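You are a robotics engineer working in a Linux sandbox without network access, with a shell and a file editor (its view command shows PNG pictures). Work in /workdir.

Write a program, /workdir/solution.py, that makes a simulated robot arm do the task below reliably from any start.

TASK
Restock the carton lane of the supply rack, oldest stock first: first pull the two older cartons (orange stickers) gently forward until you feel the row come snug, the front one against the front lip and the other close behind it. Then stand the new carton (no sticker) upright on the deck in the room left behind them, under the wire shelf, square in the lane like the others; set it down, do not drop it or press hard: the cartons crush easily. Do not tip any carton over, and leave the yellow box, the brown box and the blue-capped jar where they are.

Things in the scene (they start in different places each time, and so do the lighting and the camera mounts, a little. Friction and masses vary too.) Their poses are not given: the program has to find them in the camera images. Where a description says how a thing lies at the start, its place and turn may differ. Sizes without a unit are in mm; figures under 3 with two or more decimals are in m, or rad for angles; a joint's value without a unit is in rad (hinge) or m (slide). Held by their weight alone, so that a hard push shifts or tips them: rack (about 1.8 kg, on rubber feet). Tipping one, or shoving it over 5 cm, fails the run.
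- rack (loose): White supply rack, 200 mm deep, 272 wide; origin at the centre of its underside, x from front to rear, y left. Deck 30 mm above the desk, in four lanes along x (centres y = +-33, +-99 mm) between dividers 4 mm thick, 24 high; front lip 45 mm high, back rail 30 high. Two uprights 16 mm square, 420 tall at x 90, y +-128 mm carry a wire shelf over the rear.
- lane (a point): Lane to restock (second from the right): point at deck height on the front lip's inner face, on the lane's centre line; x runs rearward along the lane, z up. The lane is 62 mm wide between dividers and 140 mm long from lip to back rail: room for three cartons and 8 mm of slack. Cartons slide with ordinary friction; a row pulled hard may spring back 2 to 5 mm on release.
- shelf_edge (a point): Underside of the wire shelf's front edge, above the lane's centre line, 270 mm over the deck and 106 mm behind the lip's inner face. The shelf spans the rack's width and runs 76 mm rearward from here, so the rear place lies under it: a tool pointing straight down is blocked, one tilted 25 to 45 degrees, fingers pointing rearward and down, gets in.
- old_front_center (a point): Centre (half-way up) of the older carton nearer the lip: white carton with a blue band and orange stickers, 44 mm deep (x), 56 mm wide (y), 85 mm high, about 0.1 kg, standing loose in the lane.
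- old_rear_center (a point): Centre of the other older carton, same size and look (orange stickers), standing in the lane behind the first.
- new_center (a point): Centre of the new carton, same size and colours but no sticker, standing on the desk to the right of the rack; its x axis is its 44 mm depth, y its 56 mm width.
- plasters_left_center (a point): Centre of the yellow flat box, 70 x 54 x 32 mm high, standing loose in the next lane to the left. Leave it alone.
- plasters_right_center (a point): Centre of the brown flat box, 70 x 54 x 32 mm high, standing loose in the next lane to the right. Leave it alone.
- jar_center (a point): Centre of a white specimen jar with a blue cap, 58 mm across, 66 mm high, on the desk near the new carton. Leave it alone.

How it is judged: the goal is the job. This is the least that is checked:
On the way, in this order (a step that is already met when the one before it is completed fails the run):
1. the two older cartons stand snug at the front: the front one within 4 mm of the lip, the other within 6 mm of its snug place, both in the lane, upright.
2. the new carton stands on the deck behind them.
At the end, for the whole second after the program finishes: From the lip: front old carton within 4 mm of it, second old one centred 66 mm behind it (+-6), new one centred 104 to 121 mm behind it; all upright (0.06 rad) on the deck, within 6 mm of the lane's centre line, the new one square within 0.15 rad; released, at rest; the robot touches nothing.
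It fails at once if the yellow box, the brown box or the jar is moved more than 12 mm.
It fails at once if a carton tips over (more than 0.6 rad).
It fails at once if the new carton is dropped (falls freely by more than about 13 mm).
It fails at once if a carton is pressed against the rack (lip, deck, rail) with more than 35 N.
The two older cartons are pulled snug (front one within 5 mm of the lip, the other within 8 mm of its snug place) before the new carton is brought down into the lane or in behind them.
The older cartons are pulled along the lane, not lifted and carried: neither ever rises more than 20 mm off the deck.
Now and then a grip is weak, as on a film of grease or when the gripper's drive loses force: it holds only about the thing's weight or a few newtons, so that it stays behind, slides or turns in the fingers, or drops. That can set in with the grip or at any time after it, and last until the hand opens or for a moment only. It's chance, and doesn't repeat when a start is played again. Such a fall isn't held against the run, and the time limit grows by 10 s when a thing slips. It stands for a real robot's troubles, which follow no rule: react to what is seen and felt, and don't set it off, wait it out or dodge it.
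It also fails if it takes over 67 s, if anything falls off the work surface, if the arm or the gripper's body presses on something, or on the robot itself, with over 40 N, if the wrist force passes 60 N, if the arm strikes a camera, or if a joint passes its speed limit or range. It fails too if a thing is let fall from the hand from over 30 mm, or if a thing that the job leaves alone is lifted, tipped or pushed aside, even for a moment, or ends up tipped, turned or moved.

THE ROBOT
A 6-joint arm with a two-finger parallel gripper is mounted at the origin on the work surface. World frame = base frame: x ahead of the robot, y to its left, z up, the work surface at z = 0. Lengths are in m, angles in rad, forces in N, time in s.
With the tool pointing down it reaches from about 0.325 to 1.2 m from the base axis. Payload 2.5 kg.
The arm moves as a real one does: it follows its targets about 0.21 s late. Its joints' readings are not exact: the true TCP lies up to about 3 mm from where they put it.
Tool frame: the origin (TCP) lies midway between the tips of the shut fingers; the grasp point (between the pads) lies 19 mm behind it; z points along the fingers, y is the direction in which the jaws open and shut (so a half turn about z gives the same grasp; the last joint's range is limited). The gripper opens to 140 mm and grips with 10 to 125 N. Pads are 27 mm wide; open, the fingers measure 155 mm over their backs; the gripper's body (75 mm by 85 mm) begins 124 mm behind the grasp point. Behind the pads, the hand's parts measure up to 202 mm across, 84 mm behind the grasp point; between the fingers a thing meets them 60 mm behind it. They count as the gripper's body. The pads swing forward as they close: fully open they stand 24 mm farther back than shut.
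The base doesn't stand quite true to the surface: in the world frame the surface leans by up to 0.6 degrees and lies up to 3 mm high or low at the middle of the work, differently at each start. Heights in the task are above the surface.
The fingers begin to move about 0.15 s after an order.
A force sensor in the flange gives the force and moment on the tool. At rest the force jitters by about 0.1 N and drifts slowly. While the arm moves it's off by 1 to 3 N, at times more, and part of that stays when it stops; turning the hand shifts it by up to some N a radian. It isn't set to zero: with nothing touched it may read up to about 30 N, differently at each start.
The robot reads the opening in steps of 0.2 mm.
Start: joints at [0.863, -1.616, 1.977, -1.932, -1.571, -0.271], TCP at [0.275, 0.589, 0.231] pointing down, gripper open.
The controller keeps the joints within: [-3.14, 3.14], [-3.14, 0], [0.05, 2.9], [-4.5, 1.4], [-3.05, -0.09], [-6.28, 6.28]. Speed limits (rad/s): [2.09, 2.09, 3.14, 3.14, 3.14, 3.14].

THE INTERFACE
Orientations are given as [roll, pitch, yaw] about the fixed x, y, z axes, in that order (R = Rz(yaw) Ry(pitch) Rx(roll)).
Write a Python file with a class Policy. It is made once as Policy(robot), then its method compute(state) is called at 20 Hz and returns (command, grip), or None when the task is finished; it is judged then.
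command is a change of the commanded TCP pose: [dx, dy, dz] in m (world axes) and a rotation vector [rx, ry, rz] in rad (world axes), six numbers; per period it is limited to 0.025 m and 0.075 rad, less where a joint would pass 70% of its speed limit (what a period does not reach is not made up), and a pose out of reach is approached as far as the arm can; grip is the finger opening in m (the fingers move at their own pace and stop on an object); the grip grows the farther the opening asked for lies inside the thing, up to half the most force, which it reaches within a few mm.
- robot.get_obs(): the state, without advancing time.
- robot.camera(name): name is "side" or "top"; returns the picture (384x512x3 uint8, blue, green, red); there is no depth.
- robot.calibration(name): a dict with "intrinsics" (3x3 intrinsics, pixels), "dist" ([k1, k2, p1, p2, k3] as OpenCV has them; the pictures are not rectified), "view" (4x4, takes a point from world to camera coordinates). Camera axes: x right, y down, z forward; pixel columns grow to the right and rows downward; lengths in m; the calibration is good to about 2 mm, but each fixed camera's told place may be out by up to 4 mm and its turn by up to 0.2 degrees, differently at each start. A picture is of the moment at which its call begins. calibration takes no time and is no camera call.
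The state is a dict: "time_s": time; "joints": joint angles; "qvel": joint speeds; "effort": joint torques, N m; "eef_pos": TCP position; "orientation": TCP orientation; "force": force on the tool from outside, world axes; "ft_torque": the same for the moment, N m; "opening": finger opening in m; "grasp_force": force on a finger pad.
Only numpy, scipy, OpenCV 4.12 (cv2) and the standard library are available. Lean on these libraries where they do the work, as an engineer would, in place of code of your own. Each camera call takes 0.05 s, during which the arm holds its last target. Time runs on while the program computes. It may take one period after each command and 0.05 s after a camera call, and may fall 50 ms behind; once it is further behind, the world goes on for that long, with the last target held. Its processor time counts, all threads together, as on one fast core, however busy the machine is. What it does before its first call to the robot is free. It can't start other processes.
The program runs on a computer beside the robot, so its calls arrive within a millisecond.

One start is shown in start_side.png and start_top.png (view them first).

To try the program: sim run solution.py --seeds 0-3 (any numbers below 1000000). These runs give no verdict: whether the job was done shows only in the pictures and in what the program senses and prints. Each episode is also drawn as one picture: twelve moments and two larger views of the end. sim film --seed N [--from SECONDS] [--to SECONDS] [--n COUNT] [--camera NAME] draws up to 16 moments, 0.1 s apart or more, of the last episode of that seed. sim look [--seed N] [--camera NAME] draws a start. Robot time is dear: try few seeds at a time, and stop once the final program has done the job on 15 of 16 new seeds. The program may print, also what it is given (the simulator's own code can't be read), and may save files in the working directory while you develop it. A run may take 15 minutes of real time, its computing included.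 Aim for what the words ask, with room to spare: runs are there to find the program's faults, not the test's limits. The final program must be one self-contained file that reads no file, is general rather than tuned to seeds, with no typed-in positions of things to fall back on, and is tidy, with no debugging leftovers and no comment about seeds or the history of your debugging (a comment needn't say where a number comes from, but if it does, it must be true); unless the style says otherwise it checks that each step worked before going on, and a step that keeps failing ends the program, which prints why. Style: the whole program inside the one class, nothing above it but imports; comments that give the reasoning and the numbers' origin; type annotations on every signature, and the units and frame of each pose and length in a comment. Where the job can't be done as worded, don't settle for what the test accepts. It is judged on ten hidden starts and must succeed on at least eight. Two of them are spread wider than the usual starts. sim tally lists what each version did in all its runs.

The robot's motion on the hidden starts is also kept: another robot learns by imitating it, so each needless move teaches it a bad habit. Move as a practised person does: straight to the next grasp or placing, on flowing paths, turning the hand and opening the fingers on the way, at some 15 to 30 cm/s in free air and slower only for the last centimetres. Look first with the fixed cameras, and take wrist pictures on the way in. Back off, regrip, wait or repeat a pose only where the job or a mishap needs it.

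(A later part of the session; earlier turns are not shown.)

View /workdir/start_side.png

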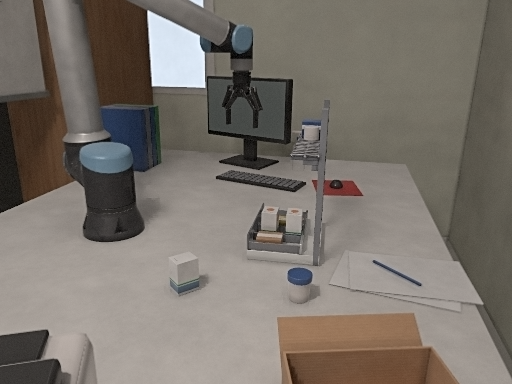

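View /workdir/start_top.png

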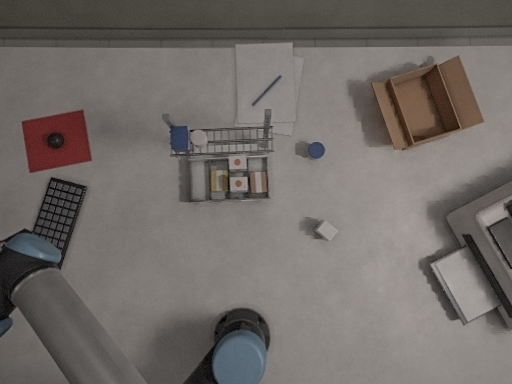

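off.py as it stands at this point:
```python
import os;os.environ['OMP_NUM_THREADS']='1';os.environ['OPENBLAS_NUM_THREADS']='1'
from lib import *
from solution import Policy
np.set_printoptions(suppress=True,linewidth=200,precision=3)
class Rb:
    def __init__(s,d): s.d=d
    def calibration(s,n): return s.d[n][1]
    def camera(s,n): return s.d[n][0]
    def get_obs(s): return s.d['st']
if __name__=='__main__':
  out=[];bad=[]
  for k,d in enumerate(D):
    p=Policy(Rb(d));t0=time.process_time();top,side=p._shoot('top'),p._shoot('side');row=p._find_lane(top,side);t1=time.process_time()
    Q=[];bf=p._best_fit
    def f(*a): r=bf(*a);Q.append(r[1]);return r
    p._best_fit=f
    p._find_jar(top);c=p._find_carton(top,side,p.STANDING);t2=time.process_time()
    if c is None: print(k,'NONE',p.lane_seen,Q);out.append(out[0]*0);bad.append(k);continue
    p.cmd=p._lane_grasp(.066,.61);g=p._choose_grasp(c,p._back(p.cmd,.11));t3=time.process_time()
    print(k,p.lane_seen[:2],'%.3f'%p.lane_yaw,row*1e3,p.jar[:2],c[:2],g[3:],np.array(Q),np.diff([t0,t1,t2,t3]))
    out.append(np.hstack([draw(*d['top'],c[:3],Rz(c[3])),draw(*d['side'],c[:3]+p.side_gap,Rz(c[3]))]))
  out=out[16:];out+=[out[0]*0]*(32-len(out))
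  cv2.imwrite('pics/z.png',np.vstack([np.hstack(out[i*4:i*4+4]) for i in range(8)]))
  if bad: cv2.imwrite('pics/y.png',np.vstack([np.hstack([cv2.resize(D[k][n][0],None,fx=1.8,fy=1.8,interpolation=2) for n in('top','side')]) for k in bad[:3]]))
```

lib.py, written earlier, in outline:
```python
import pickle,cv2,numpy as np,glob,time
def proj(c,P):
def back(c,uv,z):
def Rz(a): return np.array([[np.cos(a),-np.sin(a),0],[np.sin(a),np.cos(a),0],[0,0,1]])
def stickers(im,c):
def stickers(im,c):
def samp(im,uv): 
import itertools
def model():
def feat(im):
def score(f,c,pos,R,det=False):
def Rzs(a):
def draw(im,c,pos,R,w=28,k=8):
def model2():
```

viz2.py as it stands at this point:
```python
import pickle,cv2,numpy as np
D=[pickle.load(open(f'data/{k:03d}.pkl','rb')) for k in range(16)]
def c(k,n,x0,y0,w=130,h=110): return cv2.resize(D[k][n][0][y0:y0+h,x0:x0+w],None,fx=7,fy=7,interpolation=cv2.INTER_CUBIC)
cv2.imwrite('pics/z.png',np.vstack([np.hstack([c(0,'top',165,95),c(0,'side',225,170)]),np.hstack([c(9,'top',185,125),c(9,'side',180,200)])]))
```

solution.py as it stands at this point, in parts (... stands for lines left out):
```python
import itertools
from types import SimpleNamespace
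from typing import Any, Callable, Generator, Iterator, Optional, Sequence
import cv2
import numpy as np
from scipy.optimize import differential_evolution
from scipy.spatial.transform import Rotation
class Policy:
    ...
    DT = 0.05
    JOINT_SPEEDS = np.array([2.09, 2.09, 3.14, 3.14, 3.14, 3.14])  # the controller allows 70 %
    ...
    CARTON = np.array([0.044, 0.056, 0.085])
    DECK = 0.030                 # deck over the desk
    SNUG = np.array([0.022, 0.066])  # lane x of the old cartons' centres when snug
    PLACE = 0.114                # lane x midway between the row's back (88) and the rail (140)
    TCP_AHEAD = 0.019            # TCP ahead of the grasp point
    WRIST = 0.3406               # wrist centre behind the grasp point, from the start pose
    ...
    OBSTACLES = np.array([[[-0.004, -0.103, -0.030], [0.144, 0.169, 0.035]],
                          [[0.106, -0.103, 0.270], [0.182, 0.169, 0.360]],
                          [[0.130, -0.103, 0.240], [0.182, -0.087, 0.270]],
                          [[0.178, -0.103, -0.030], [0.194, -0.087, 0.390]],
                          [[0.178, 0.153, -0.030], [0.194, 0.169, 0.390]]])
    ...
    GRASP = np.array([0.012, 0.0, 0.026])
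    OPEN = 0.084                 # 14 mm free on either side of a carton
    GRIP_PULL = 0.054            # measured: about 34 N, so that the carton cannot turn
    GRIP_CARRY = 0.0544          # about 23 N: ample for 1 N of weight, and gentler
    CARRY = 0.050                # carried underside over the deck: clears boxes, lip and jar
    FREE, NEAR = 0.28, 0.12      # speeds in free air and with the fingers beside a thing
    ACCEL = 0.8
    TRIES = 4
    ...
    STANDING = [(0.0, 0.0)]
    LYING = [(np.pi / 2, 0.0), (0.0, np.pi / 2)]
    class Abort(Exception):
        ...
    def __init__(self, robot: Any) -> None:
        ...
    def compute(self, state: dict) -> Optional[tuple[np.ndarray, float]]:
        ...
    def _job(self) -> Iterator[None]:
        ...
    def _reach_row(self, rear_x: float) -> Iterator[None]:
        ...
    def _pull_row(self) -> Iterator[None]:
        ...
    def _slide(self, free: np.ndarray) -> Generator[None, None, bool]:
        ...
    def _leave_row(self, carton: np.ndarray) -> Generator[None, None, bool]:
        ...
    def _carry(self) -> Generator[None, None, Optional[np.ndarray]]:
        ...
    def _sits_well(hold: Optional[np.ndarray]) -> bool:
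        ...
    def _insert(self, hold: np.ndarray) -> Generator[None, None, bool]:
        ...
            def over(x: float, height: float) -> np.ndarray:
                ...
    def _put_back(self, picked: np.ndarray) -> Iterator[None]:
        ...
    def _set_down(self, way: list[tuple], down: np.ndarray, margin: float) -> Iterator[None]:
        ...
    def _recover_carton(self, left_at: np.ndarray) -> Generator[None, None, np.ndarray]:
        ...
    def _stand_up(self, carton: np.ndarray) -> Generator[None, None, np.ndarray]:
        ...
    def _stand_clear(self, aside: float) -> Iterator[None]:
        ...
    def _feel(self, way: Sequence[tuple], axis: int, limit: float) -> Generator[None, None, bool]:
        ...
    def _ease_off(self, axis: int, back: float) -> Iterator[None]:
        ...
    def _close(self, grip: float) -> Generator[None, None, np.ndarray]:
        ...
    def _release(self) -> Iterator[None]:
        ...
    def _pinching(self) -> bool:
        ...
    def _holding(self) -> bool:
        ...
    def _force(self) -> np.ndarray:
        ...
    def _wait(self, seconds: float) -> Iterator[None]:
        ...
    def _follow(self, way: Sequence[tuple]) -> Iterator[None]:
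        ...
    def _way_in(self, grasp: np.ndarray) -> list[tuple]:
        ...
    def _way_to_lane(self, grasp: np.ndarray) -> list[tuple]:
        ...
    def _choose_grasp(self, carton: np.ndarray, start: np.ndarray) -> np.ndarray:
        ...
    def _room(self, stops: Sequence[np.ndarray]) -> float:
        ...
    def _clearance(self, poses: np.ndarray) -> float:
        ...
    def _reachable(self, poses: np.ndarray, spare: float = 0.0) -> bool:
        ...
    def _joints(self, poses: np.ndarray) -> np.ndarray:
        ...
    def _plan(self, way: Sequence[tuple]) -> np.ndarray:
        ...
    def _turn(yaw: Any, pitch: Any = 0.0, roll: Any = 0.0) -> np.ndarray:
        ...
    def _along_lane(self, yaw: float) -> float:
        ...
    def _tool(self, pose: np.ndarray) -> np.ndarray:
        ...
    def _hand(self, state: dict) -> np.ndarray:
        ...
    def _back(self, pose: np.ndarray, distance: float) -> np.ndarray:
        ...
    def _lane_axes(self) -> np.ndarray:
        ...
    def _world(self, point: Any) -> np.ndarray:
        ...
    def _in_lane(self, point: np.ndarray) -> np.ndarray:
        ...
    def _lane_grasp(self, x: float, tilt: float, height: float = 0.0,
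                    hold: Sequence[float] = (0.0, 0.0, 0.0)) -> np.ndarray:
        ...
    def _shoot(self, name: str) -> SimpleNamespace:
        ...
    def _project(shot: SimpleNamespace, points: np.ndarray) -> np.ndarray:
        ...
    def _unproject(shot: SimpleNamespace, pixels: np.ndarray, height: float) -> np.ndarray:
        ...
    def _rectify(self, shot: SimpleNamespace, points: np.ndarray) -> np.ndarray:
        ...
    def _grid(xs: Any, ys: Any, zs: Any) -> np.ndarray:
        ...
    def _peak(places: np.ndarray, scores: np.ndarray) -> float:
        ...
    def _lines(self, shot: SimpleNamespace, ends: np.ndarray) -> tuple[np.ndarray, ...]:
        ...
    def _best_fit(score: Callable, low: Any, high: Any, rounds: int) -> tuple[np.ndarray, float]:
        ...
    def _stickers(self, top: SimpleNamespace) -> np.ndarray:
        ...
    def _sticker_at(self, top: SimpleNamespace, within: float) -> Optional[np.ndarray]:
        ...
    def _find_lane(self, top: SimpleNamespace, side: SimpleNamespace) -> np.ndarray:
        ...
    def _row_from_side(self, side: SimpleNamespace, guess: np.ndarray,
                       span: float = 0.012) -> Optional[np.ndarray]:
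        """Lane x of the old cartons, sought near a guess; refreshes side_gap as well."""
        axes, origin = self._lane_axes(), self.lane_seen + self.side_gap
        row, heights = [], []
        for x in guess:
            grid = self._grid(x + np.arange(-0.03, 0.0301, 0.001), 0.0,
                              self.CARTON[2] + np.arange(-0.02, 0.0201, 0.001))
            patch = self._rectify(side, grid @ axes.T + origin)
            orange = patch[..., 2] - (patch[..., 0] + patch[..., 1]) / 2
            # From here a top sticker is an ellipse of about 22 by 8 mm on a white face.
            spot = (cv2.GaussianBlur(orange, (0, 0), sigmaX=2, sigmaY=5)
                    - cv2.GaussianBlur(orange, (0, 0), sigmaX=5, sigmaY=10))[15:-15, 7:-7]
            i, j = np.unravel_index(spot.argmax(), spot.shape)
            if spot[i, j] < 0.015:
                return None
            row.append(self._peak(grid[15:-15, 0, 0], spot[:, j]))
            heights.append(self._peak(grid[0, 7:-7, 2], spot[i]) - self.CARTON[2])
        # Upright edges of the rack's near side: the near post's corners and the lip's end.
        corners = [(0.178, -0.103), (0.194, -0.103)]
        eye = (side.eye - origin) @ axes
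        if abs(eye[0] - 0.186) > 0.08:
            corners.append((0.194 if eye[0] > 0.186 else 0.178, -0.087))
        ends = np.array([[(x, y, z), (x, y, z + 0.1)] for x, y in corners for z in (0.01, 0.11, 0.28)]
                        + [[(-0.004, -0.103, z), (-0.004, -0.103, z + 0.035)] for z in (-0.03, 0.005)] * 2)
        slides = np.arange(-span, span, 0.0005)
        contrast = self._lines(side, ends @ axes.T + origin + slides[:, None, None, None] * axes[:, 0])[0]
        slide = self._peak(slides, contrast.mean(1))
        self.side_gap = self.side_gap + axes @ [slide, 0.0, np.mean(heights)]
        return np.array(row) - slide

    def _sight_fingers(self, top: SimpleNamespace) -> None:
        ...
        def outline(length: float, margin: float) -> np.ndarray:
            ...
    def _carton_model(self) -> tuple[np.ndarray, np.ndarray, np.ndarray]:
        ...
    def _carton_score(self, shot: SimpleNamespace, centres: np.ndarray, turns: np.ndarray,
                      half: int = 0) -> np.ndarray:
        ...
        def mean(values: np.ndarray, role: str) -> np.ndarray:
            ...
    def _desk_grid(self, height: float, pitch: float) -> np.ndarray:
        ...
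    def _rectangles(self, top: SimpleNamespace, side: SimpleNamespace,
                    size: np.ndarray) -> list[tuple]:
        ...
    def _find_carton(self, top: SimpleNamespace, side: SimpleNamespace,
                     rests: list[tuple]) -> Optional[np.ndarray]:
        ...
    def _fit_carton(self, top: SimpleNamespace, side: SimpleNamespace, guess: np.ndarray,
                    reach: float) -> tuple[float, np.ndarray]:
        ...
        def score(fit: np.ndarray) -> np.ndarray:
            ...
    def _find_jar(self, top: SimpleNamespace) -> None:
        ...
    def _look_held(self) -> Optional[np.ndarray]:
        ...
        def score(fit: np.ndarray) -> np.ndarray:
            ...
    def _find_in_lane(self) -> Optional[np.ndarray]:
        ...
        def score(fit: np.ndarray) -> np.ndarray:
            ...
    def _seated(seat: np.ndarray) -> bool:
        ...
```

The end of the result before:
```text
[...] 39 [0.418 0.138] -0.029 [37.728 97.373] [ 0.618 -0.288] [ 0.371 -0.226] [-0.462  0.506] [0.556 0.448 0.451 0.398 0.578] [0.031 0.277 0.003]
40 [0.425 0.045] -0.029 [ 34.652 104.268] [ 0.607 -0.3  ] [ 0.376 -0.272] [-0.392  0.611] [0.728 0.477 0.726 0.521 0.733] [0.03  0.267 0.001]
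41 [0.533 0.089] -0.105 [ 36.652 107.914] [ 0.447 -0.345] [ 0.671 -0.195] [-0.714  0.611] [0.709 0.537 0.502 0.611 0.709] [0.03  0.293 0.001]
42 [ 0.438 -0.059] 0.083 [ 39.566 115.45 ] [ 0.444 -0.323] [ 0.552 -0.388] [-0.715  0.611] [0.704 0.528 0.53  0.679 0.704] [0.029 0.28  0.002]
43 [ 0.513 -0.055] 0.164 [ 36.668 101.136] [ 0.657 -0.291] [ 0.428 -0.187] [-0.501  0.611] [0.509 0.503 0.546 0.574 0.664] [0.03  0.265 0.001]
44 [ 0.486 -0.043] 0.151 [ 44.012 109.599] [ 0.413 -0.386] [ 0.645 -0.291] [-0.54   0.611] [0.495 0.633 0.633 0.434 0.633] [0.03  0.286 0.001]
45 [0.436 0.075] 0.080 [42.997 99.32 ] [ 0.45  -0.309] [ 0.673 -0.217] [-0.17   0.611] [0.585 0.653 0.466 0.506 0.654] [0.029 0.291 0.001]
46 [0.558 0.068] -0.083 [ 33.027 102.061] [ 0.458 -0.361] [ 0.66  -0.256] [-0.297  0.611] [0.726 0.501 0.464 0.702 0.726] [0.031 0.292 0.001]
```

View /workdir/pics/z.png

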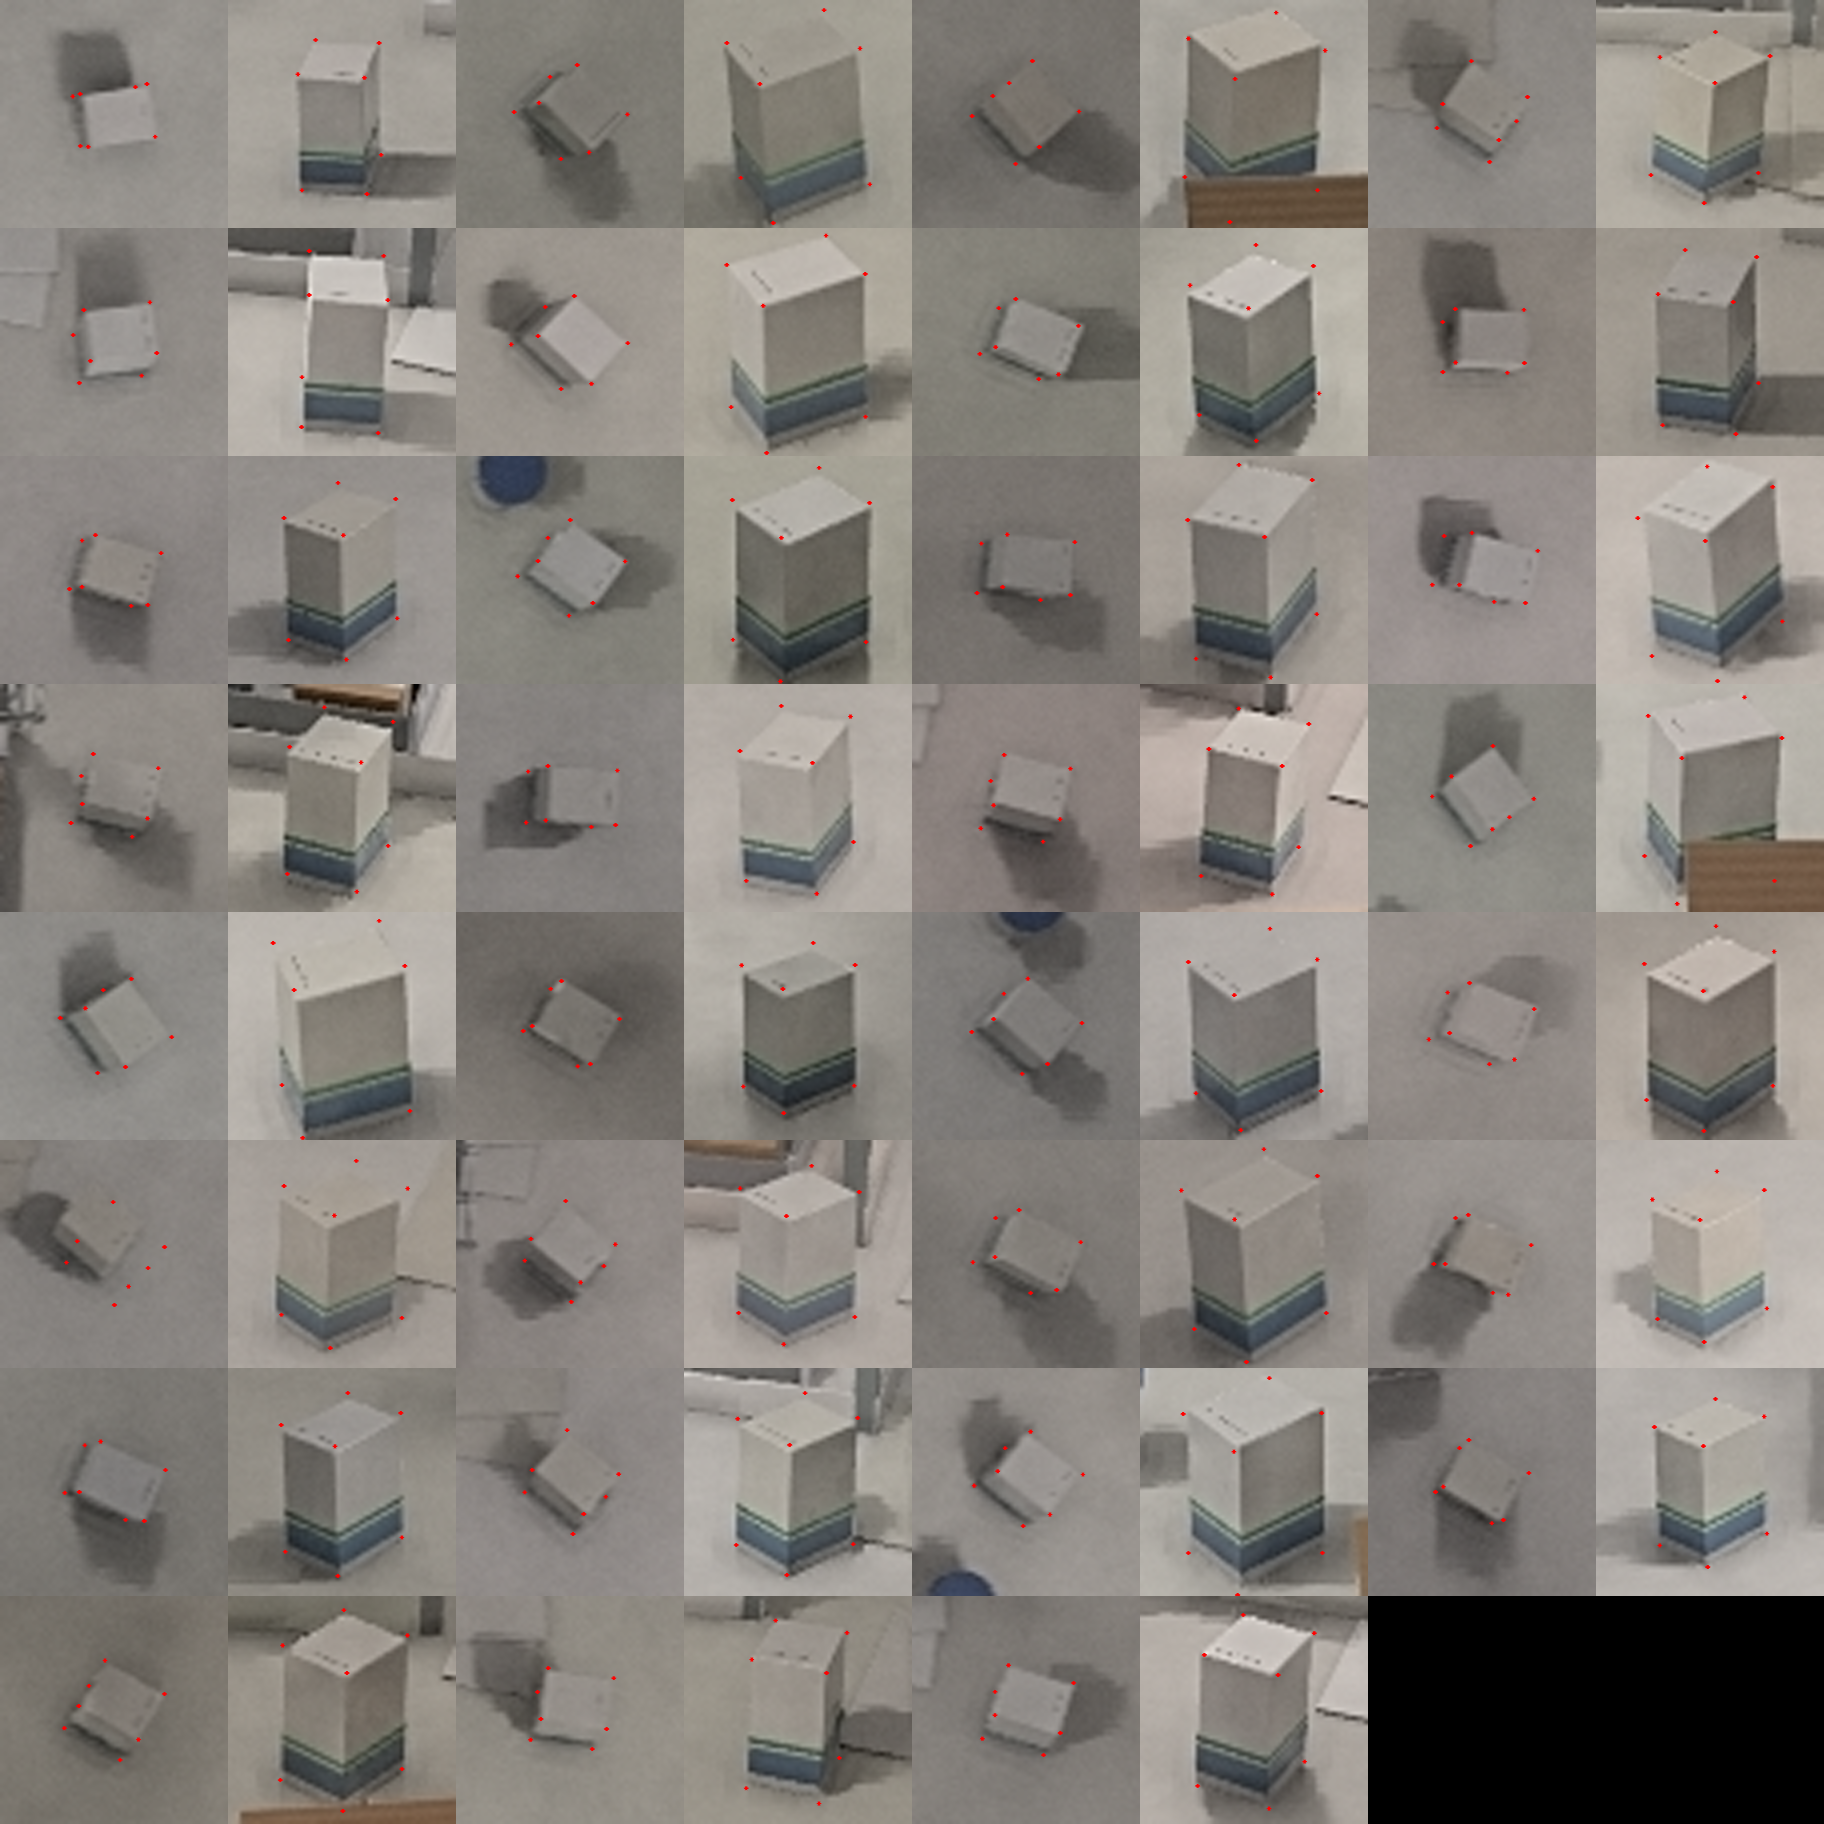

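```bash
cd /workdir; cat > t7.py <<'E'
from off import *
rows=[]
for k,d in enumerate(D):
    p=Policy(Rb(d));top,side=p._shoot('top'),p._shoot('side');row=p._find_lane(top,side)
    ax=p._lane_axes();o=p.lane_seen+p.side_gap;sl=np.arange(-.04,.04,.0005)
    def sc(e): return p._lines(side,np.array(e)@ax.T+o+sl[:,None,None,None]*ax[:,0])[0].mean(1)
    V=lambda x,y,zs,h:[[(x,y,z),(x,y,z+h)] for z in zs]
    near=sc(V(.178,-.103,(.01,.11,.28),.1)+V(.194,-.103,(.01,.11,.28),.1));far=sc(V(.178,.153,(.06,.14,.33),.07)+V(.194,.153,(.06,.14,.33),.07))
    lip=sc(V(-.004,-.103,(-.03,.005),.035));rail=sc(V(.14,-.103,(0,),.026))
    tot=near+.5*far+.7*lip+.3*rail;b=tot.argmax();oth=tot[np.abs(sl-sl[b])>.006].max()
    print(k,row*1e3,p.side_gap*1e3,[round(sl[x.argmax()]*1e3,1).item() for x in(near,far,lip,rail,tot)],'%.2f %.2f'%(tot[b],oth))
    if k in(36,37):
        g=p._grid(np.arange(-.05,.24,.0005),0.,np.arange(.14,-.06,-.0005));rows.append(np.exp(p._rectify(side,g@ax.T+o)).swapaxes(0,1))
cv2.imwrite('pics/z.png',np.hstack(rows).clip(0,255).astype(np.uint8))
E
python3 t7.py
```

View /workdir/pics/z.png

```text
0 [ 42.57  105.362] [-4.779  0.708  3.089] [1.0, 0.0, -1.5, -2.0, 0.0] 1.25 0.72
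1 [ 40.086 100.377] [-4.604  0.546 -0.386] [0.0, -2.0, 0.5, 0.0, 0.5] 1.28 0.75
2 [ 34.09  104.609] [ 3.526  0.661 -6.259] [0.5, 0.0, -2.5, -3.5, 0.0] 1.28 0.85
3 [ 33.022 111.664] [ 1.318  0.071 -4.434] [-2.0, 7.0, 2.0, 0.5, 0.0] 1.06 0.68
4 [ 38.839 111.825] [-0.44   0.054  3.076] [0.5, -1.0, -1.5, -3.0, 0.0] 1.09 0.52
5 [30.851 94.176] [-2.16   0.113  2.097] [1.0, -1.5, 0.5, -0.5, 1.0] 1.31 0.87
6 [ 34.267 111.162] [-2.668  0.191  4.123] [-3.0, -4.5, 0.5, -1.5, -2.0] 1.08 0.79
7 [ 47.41  110.275] [ 3.694 -0.049  3.506] [0.5, 2.5, 1.0, -1.5, 1.0] 1.24 0.76
8 [43.804 95.426] [-1.557 -0.197 -3.708] [-0.5, 0.5, -0.5, -0.5, -0.5] 1.12 0.59
9 [40.792 93.23 ] [-8.753 -1.058 -0.222] [1.0, -1.0, -1.5, -21.0, -0.5] 1.09 0.81
10 [ 38.086 102.304] [-0.309  0.031  7.356] [1.0, 0.0, 0.0, -1.5, 0.0] 1.26 0.62
11 [ 33.504 116.005] [ 4.173 -0.584  1.041] [21.0, 2.0, 2.0, 2.0, 2.5] 0.91 0.58
12 [ 35.189 113.471] [-7.644  0.655  2.34 ] [-2.0, -2.5, 2.0, 37.5, -1.5] 0.81 0.56
13 [ 31.408 114.45 ] [-5.568  0.317  1.696] [1.0, 2.5, -1.5, -3.0, 1.0] 1.29 0.82
14 [ 41.441 105.271] [-0.397 -0.062 -4.247] [-0.5, 0.0, 0.0, 1.0, 0.0] 1.06 0.69
15 [ 38.831 102.915] [ 0.175 -0.024 -2.815] [0.5, 0.0, 2.5, -1.0, 0.0] 0.97 0.62
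16 [ 31.12  104.796] [-3.971  0.006 -3.488] [17.0, 2.0, 0.0, -3.0, 1.0] 1.13 0.77
17 [30.76  98.656] [-1.404 -0.193 -3.589] [0.5, 0.5, -1.0, -1.0, 0.0] 1.00 0.67
18 [ 41.083 114.37 ] [6.101 0.614 5.368] [-3.0, 2.0, 1.0, -1.0, 0.0] 1.21 0.79
19 [ 43.498 115.561] [0.216 0.037 1.578] [-1.0, -0.5, 1.5, 1.0, 0.0] 1.00 0.50
20 [35.986 92.627] [-7.34  -0.449  2.235] [0.0, 12.5, -1.5, -2.5, -2.5] 1.17 0.62
21 [ 35.633 116.53 ] [-2.009 -0.121 -4.386] [-0.5, -6.5, 1.0, 1.5, 0.5] 0.96 0.63
22 [ 42.764 110.353] [-1.816  0.011  0.172] [0.0, 2.5, -1.5, -1.0, 0.5] 1.33 0.78
23 [ 32.436 108.484] [ 3.928 -0.379 -0.418] [15.5, 2.0, 0.0, -1.5, 0.5] 1.07 0.70
24 [ 34.707 107.62 ] [-1.43  -0.285  6.525] [-1.0, 0.0, 1.0, 0.0, 0.0] 1.03 0.57
25 [ 46.03  101.223] [ 0.377  0.004 -2.958] [-1.0, -3.0, 1.0, -0.5, 0.5] 1.25 0.75
26 [ 43.192 114.108] [ 5.612 -0.437 -0.069] [-0.5, -1.5, -1.5, -1.5, -1.0] 1.25 0.84
27 [ 41.009 107.269] [ 3.088 -0.1    7.05 ] [33.5, 1.0, 3.0, 0.0, 1.0] 1.07 0.68
28 [ 33.736 112.841] [-1.255  0.106  2.277] [1.0, 2.5, -0.5, 1.0, 0.5] 1.22 0.76
29 [35.043 96.044] [9.543 0.251 1.85 ] [1.5, -9.0, 0.5, 2.0, 1.0] 0.89 0.49
30 [ 33.095 102.433] [ 0.062 -0.009 -5.354] [0.5, 0.5, 3.5, 0.5, 1.0] 1.25 0.73
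31 [38.964 97.442] [-3.026 -0.329 -1.516] [-1.5, 2.0, 1.0, -2.0, 0.5] 1.21 0.59
32 [ 42.298 106.248] [ 1.137 -0.114  1.993] [-0.5, -1.5, 0.5, -1.0, 0.0] 1.11 0.67
33 [ 38.753 103.748] [ 6.569 -0.535  1.185] [0.0, -3.5, 0.5, -1.0, 0.0] 1.15 0.71
34 [ 36.461 106.972] [-7.441 -0.173  0.202] [1.5, 2.5, -2.0, -1.5, 1.0] 1.15 0.68
35 [ 37.93  100.122] [1.757 0.323 3.759] [-1.5, -3.0, 0.0, -2.0, -0.5] 1.30 0.74
36 [ 65.099 127.64 ] [14.918  1.562 12.619] [-29.0, -1.0, 0.0, -0.5, 0.0] 1.00 0.61
37 [ 41.269 116.263] [-3.923  0.18  -6.612] [0.0, 1.0, -1.5, 38.5, 0.0] 0.88 0.49
38 [38.837 97.47 ] [2.217 0.109 2.816] [0.0, 9.5, 1.0, -2.0, 0.0] 1.04 0.68
39 [37.728 97.373] [ 3.315 -0.096  3.292] [15.5, -16.0, -1.0, 0.0, 0.0] 0.94 0.61
40 [ 34.652 104.268] [ 2.256 -0.066  8.382] [0.0, -3.0, 2.0, -1.0, 0.0] 1.16 0.79
41 [ 36.652 107.914] [-0.292  0.031 -0.256] [0.5, 1.5, -1.0, -0.5, 0.5] 1.10 0.70
42 [ 39.566 115.45 ] [-5.571 -0.462 -7.622] [-0.5, 0.5, 0.0, -2.0, 0.0] 1.10 0.63
43 [ 36.668 101.136] [0.441 0.073 4.135] [-1.0, -2.0, 1.5, 1.5, 0.5] 1.04 0.67
44 [ 44.012 109.599] [-6.533 -0.995  2.474] [-1.0, 0.0, 1.0, -2.0, -0.5] 1.32 0.67
45 [42.997 99.32 ] [1.801 0.144 5.044] [0.0, -1.0, 1.0, 0.0, 0.0] 1.04 0.59
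46 [ 33.027 102.061] [ 3.749 -0.312  0.468] [-0.5, 2.0, 1.5, -1.0, 0.0] 1.19 0.78
```

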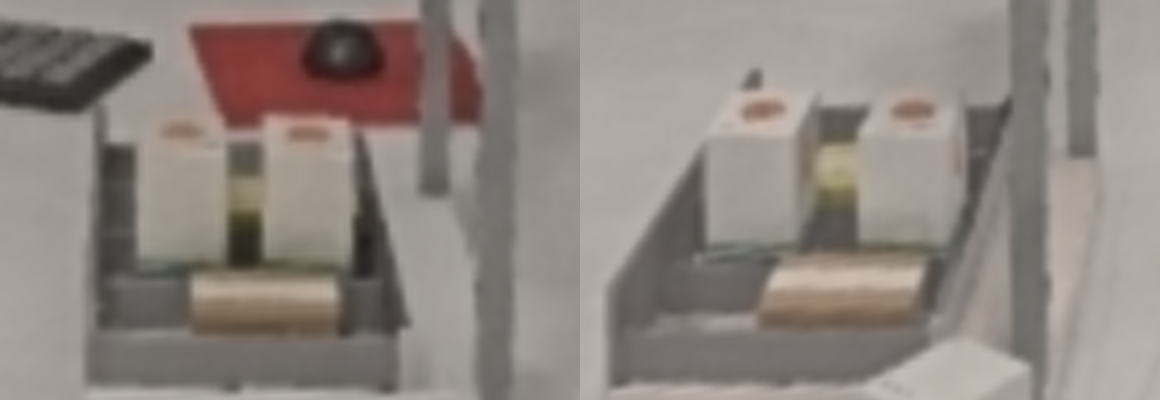

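```bash
cd /workdir; cat > e7.py <<'E'
exec(open('ed.py').read())
rep("""            orange = patch[..., 2] - (patch[..., 0] + patch[..., 1]) / 2
""","""            # Orange needs red over green and green over blue, unlike red or yellow behind it.
            orange = np.diff(patch, axis=2).min(2)
""")
rep("if spot[i, j] < 0.015:","if spot[i, j] < 0.008:")
cut("        # Upright edges of the rack's","        slides =",'''        # The rack's upright edges: both posts' corners, and the lip's end counted twice.
        edges = ([(x, -0.103, z, 0.1) for x in (0.178, 0.194) for z in (0.01, 0.11, 0.28)]
                 + [(x, 0.153, z, 0.08) for x in (0.178, 0.194) for z in (0.08, 0.32)]
                 + [(-0.004, -0.103, z, 0.035) for z in (-0.03, 0.005)] * 2)
        ends = np.array([[(x, y, z), (x, y, z + tall)] for x, y, z, tall in edges])
''')
save()
E
python3 off.py > a.txt; python3 e7.py; sed 's/^            if spot\[i, j\] < 0.008:/            SP.append(spot[i,j])\n&/' solution.py > soldbg.py; echo "SP=[]" >> soldbg.py; cat > t8.py <<'E'
from off import *
import soldbg
old={int(l.split()[0]):l for l in open('a.txt')}
for k,d in enumerate(D):
    p=soldbg.Policy(Rb(d));top,side=p._shoot('top'),p._shoot('side');row=p._find_lane(top,side)
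    print(k,(row*1e3).round(1),old[k].split('[')[2].split(']')[0],(p.side_gap*1e3).round(1),np.array(soldbg.SP[-2:]))
E
python3 t8.py; python3 off.py | sed -n '37p'
```

```text
0 [ 41.8 104.6]  42.57  105.362 [-4.8  0.7  3.1] [0.023 0.023]
1 [39.3 99.6]  40.086 100.377 [-5.2  0.6 -0.4] [0.022 0.016]
2 [ 34.9 105.4]  34.09  104.609 [ 4.4  0.8 -6.2] [0.021 0.021]
3 [ 33.5 112.1]  33.022 111.664 [ 1.6  0.1 -4.4] [0.04  0.024]
4 [ 39.1 112.1]  38.839 111.825 [-0.3  0.   3.1] [0.033 0.032]
5 [29.5 92.8] 30.851 94.176 [-2.6  0.1  2.1] [0.015 0.016]
6 [ 36.5 113.4]  34.267 111.162 [-2.6  0.2  4.2] [0.031 0.031]
7 [ 46.9 109.7]  47.41  110.275 [ 4.  -0.1  3.3] [0.043 0.043]
8 [44.7 96.3] 43.804 95.426 [-1.1 -0.1 -3.8] [0.019 0.02 ]
9 [40.8 93.2] 40.792 93.23  [-8.8 -1.1 -0.3] [0.021 0.019]
10 [ 37.7 101.9]  38.086 102.304 [-0.2  0.   7.5] [0.016 0.025]
11 [ 30.5 113. ]  33.504 116.005 [ 4.1 -0.6  0.9] [0.022 0.027]
12 [ 37.2 115.5]  35.189 113.471 [-7.6  0.6  2.3] [0.053 0.051]
13 [ 30.3 113.3]  31.408 114.45  [-5.6  0.3  1.6] [0.019 0.023]
14 [ 41.6 105.5]  41.441 105.271 [-0.5 -0.1 -4.3] [0.027 0.035]
15 [ 37.7 101.7]  38.831 102.915 [ 0.  -0.  -2.8] [0.037 0.04 ]
16 [ 30.5 104.2]  31.12  104.796 [-3.8  0.  -3.3] [0.023 0.026]
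17 [30.6 98.5] 30.76  98.656 [-1.5 -0.2 -3.5] [0.036 0.036]
18 [ 40.5 113.7]  41.083 114.37  [5.6 0.6 5.4] [0.036 0.026]
19 [ 43.9 116. ]  43.498 115.561 [0.3 0.  1.5] [0.038 0.037]
20 [38.5 95.1] 35.986 92.627 [-7.3 -0.4  2.3] [0.037 0.037]
21 [ 35.9 116.8]  35.633 116.53  [-1.9 -0.1 -4.4] [0.032 0.036]
22 [ 41.8 109.4]  42.764 110.353 [-2.1  0.   0.2] [0.012 0.016]
23 [ 32.8 108.9]  32.436 108.484 [ 3.9 -0.4 -0.4] [0.041 0.042]
24 [ 33.5 106.4]  34.707 107.62  [-2.5 -0.5 -0.1] [0.03  0.028]
25 [ 47.5 102.7]  46.03  101.223 [ 0.7  0.  -2.5] [0.017 0.019]
26 [ 44.4 115.3]  43.192 114.108 [ 5.5 -0.4 -0.1] [0.042 0.037]
27 [ 39.7 106. ]  41.009 107.269 [ 3.3 -0.1  7. ] [0.033 0.03 ]
28 [ 32.9 112.1]  33.736 112.841 [-1.1  0.1  2.4] [0.059 0.047]
29 [35.7 96.7] 35.043 96.044 [9.5 0.3 1.9] [0.043 0.047]
30 [ 31.9 101.2]  33.095 102.433 [-0.2  0.  -5.3] [0.03  0.031]
31 [38.3 96.8] 38.964 97.442 [-3.  -0.3 -1.4] [0.025 0.03 ]
32 [ 42.8 106.7]  42.298 106.248 [ 1.5 -0.1  1.9] [0.034 0.041]
33 [ 38.9 103.9]  38.753 103.748 [ 6.6 -0.5  1. ] [0.022 0.035]
34 [ 35.5 106. ]  36.461 106.972 [-7.1 -0.2  0.3] [0.023 0.027]
35 [ 38.6 100.8]  37.93  100.122 [2.1 0.4 3.9] [0.023 0.019]
36 [ 40.9 103.5]  65.099 127.64  [-9.4 -1.   1.2] [0.028 0.032]
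37 [ 40.9 115.9]  41.269 116.263 [-4.   0.2 -6.7] [0.034 0.032]
38 [38.9 97.5] 38.837 97.47  [2.  0.1 2.8] [0.039 0.04 ]
39 [37.4 97. ] 37.728 97.373 [ 3.3 -0.1  3.3] [0.029 0.025]
40 [ 35.2 104.8]  34.652 104.268 [ 2.4 -0.1  8.5] [0.035 0.037]
41 [ 35.6 106.9]  36.652 107.914 [-0.3  0.  -0.3] [0.043 0.041]
42 [ 39.7 115.5]  39.566 115.45  [-5.5 -0.5 -7.5] [0.045 0.046]
43 [ 37.4 101.9]  36.668 101.136 [0.4 0.1 4.1] [0.055 0.055]
44 [ 44.4 110. ]  44.012 109.599 [-6.5 -1.   2.5] [0.044 0.039]
45 [43.3 99.7] 42.997 99.32  [1.9 0.2 5.1] [0.031 0.029]
46 [ 32.7 101.7]  33.027 102.061 [ 3.4 -0.3  0.3] [0.015 0.016]
36 [0.587 0.176] 0.104 [ 40.932 103.472] [ 0.505 -0.315] [ 0.68 -0.24] [-0.726  0.611] [0.312 0.312 0.487 0.445 0.496] [0.027 0.246 0.001]
```

```bash
cd /workdir; sed -i 's/if spot\[i, j\] < 0.008:/if spot[i, j] < 0.005:  # measured: 0.012 and more/' solution.py; seq 100 131 | xargs -P4 -I{} sim look --seed {} --camera top >/dev/null; python3 - <<'E'
from lib import *
for k in (16,37,25,36,39,31):
    e={s:np.abs(cv2.resize(cv2.imread(f'pics/look_{s}.png'),(512,384)).astype(int)-D[k]['top'][0]).mean() for s in range(100,132)}
    print(k,min(e,key=e.get),round(min(e.values()),1))
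E
rm pics/look_1??.png
```

```text
[ WARN:0@0.025] global loadsave.cpp:275 findDecoder imread_('pics/look_100.png'): can't open/read file: check file path/integrity
Traceback (most recent call last):
  File "<stdin>", line 3, in <module>
cv2.error: OpenCV(4.12.0) /io/opencv/modules/imgproc/src/resize.cpp:4208: error: (-215:Assertion failed) !ssize.empty() in function 'resize'

rm: cannot remove 'pics/look_1??.png': No such file or directory
```

```bash
cd /workdir; for s in $(seq 100 131); do f=$(sim look --seed $s --camera top | awk '/picture/{print $2}'); cp $f /tmp/l_$s.png; done; python3 - <<'E'
from lib import *
for k in (16,37,25,36,39,31):
    e={s:np.abs(cv2.resize(cv2.imread(f'/tmp/l_{s}.png'),(512,384)).astype(int)-D[k]['top'][0]).mean() for s in range(100,132)}
    print(k,min(e,key=e.get),round(min(e.values()),1))
E
rm -f pics/look_*
```

```text
16 128 0.0
37 102 0.0
25 106 0.0
36 124 0.0
39 117 0.0
31 107 0.0
```

```bash
cd /workdir; cat solution.py devtail.py > dev.py; sim run dev.py --seeds 128,102,106,124,117,107 | grep -v "0.00 row"
```

```text
seed 128: ran (17.31 s, 0.31 s of it while the program computed)
  peaks (forces smoothed over 0.04 s; joint_speed as a share of its limit): {'wrist_N': 9.02, 'joint_speed': 0.57}
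  printed:
    0.00 carton [0.398, -0.176, 0.042, 0.143, 0.0, 0.0] [0.71, 0.55, 0.52, 0.71, 0.71] jar [ 626.9 -339.5   66. ]
    1.91 fingers [-7.   2.5  0. ]
    4.11 sticker (array([104.6,  -0.5,  85. ]), array([ 11.8,   0.5, -16. ]))
    5.76 contact 0 [77.  -0.  69.6]
    6.01 grasp [0.417, -0.177, 0.068, 0.143, 0.506]
    6.76 row [22.1 66.3] gap [-4.2  0.  -3.6]
    9.96 held [ 0.  -1.3  0. ] 0.43 []
    10.96 held [-3.9  0.   0. ] 0.41 []
    11.91 held [-3.2  0.7  0. ] 0.45 []
    12.96 contact 0 [124.9  -0.  105.9]
    14.71 contact 2 [128.4   0.   69.3]
    15.91 seat [([116.9, 1.5, -112.9], 0.6)]
    15.91 END 3541 track err [ 4.8  0.  -7.4]
seed 102: ran (20.02 s, 0.32 s of it while the program computed)
  peaks (forces smoothed over 0.04 s; joint_speed as a share of its limit): {'wrist_N': 10.71, 'joint_speed': 0.5}
  printed:
    0.00 carton [0.639, -0.206, 0.042, 2.391, 0.0, 0.0] [0.58, 0.45, 0.38, 0.56, 0.58] jar [ 486.8 -326.5   66. ]
    2.47 fingers [-0.5  5.5  0. ]
    4.72 sticker (array([116.3,  -0. ,  85. ]), array([ 11.7,   0. , -16. ]))
    6.57 contact 0 [77.3 -0.  69.5]
    6.82 grasp [0.63, -0.203, 0.068, 2.391, 0.611]
    7.57 row [21.9 66.3] gap [-4.4  0.2 -6.6]
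    11.52 held [-2.2 -2.7  0. ] 0.39 []
    13.32 held [ 5.7 -2.7  0. ] 0.37 []
    14.52 held [ 6.6 -3.3  0. ] 0.45 []
    15.47 contact 0 [116.4   0.  109.8]
    17.42 contact 2 [119.9   0.   70.9]
    18.62 seat [([113.9, -4.9, 8.4], 0.64)]
    18.62 END 6804 track err [ 5.5 -0.5 -6.8]
seed 106: ran (18.52 s, 0.32 s of it while the program computed)
  peaks (forces smoothed over 0.04 s; joint_speed as a share of its limit): {'wrist_N': 6.82, 'joint_speed': 0.29}
  printed:
    0.00 carton [0.528, -0.389, 0.042, 2.435, 0.0, 0.0] [0.71, 0.53, 0.7, 0.53, 0.71] jar [ 611.5 -342.4   66. ]
    2.42 fingers [-3.5 -1.   0. ]
    4.62 sticker (array([102.3,   0.8,  85. ]), array([ 12.6,  -0.8, -15.9]))
    5.97 contact 0 [80.3  0.  69.3]
    6.22 grasp [0.541, -0.397, 0.068, -0.706, 0.611]
    6.97 row [24.2 70.1] gap [ 0.7  0.  -2.2]
    10.47 held [ 1.6 -3.4  0. ] 0.42 []
    12.17 held [ 2.  -4.7  0. ] 0.37 []
    13.07 held [-1.4 -5.4  0. ] 0.42 []
    14.02 contact 0 [121.1   0.  111.3]
    15.92 contact 2 [124.5   0.   73.3]
    17.12 seat [([113.1, 1.1, 35.5], 0.69)]
    17.12 END 4740 track err [ 5.4  0.  -6.9]
seed 124: ran (18.12 s, 0.32 s of it while the program computed)
  peaks (forces smoothed over 0.04 s; joint_speed as a share of its limit): {'wrist_N': 9.08, 'joint_speed': 0.29}
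  printed:
    0.00 carton [0.68, -0.24, 0.042, 2.416, 0.0, 0.0] [0.31, 0.31, 0.49, 0.45, 0.5] jar [ 505.4 -315.5   66. ]
    2.17 fingers [7.5 2.5 0. ]
    4.37 sticker (array([103.4,  -2.5,  85. ]), array([ 12.2,   2.5, -16. ]))
    5.97 contact 0 [78.  -0.  69.8]
    6.22 grasp [0.682, -0.248, 0.068, -0.726, 0.611]
    6.97 row [23.9 66.1] gap [-9.5 -1.   1.6]
    10.27 held [ 1.4 -2.7  0. ] 0.37 []
    11.67 held [ 1.3 -2.7  0. ] 0.42 []
    12.62 held [ 1.3 -2.7  0. ] 0.46 []
    13.62 contact 0 [120.2   0.1 109.1]
    15.52 contact 2 [123.6   0.   70.9]
    16.72 seat [([117.2, -3.2, -34.4], 0.58)]
    16.72 END 2144 track err [ 5.4  0.6 -6.9]
seed 117: ran (17.54 s, 0.29 s of it while the program computed)
  peaks (forces smoothed over 0.04 s; joint_speed as a share of its limit): {'wrist_N': 11.08, 'joint_speed': 0.57}
  printed:
    0.00 carton [0.371, -0.226, 0.042, 2.681, 0.0, 0.0] [0.58, 0.45, 0.45, 0.4, 0.58] jar [ 618.4 -288.4   66. ]
    1.99 fingers [-4.   5.5  0. ]
    4.24 sticker (array([97.5,  0.2, 85. ]), array([ 11.7,  -0.2, -16. ]))
    5.74 contact 0 [77.3  0.  69.6]
    5.99 grasp [0.386, -0.237, 0.068, -0.461, 0.506]
    6.74 row [21.1 66.3] gap [ 2.7 -0.1  3.3]
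    9.84 held [ 1.8 -5.3  0. ] 0.36 []
    11.04 held [ 2.5 -4.7  0. ] 0.31 [([3.4, -5.5, 37.0], 0.31)]
    11.99 held [ 2.7 -4.   0. ] 0.42 []
    12.89 contact 0 [120.1   0.  111.3]
    14.94 contact 2 [123.6  -0.   71.4]
    16.14 seat [([116.3, -1.9, -37.8], 0.54)]
    16.14 END 9535 track err [ 4.8 -0.2 -7.4]
seed 107: ran (18.12 s, 0.32 s of it while the program computed)
  peaks (forces smoothed over 0.04 s; joint_speed as a share of its limit): {'wrist_N': 8.25, 'joint_speed': 0.47}
  printed:
    0.00 carton [0.607, -0.36, 0.042, 2.2, 0.0, 0.0] [0.45, 0.35, 0.21, 0.2, 0.48] jar [ 441.  -275.5   66. ]
    2.17 fingers [-1.5 -4.   0. ]
    4.37 sticker (array([97.7,  0.5, 85. ]), array([ 11.3,  -0.6, -15.9]))
    5.77 contact 0 [77.8 -0.1 69.5]
    6.02 grasp [0.615, -0.367, 0.068, -0.941, 0.611]
    6.77 row [23.3 67.9] gap [-2.9 -0.3 -1.2]
    10.22 held [ 0.9 11.3  0. ] 0.37 [([0.3, 5.3, -319.9], 0.37)]
    11.77 held [0.  1.3 0. ] 0.34 []
    12.72 held [3.3 0.  0. ] 0.4 []
    13.72 contact 0 [120.4   0.  105.9]
    15.52 contact 2 [123.9  -0.   68.6]
    16.72 seat [([113.0, -2.0, 25.5], 0.63)]
    16.72 END 3057 track err [ 5.5  0.3 -6.8]
seed 102 drawn, picture: /workdir/pics/film_81_102.png
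seed 106 drawn, picture: /workdir/pics/film_81_106.png
seed 107 drawn, picture: /workdir/pics/film_81_107.png
seed 117 drawn, picture: /workdir/pics/film_81_117.png
seed 124 drawn, picture: /workdir/pics/film_81_124.png
seed 128 drawn, picture: /workdir/pics/film_81_128.png
6 run
```

View /workdir/pics/film_81_102.png

```bash
cd /workdir; cat > ends.py <<'E'
import pickle,sys,numpy as np,cv2
from lib import proj,Rz
o=[]
for key in sys.argv[1:]:
    d=pickle.load(open(f'logs/{key}.pk','rb'));a=d['a'];c=a['lane_seen']+Rz(a['lane_yaw'])@[.075,0,.04]
    o.append(np.hstack([cv2.resize(cv2.getRectSubPix([p for p in d['pics'] if p[0]==n][-1][2],(76,64),tuple(proj(d['calib'][n],c))),None,fx=4,fy=4,interpolation=2) for n in('top','side')]))
o+=[o[0]*0]*(-len(o)%3)
cv2.imwrite('pics/y.png',np.clip(np.vstack([np.hstack(o[i:i+3]) for i in range(0,len(o),3)])*1.25,0,255).astype(np.uint8))
E
python3 ends.py 3541 6804 4740 2144 9535 3057
```

View /workdir/pics/y.png

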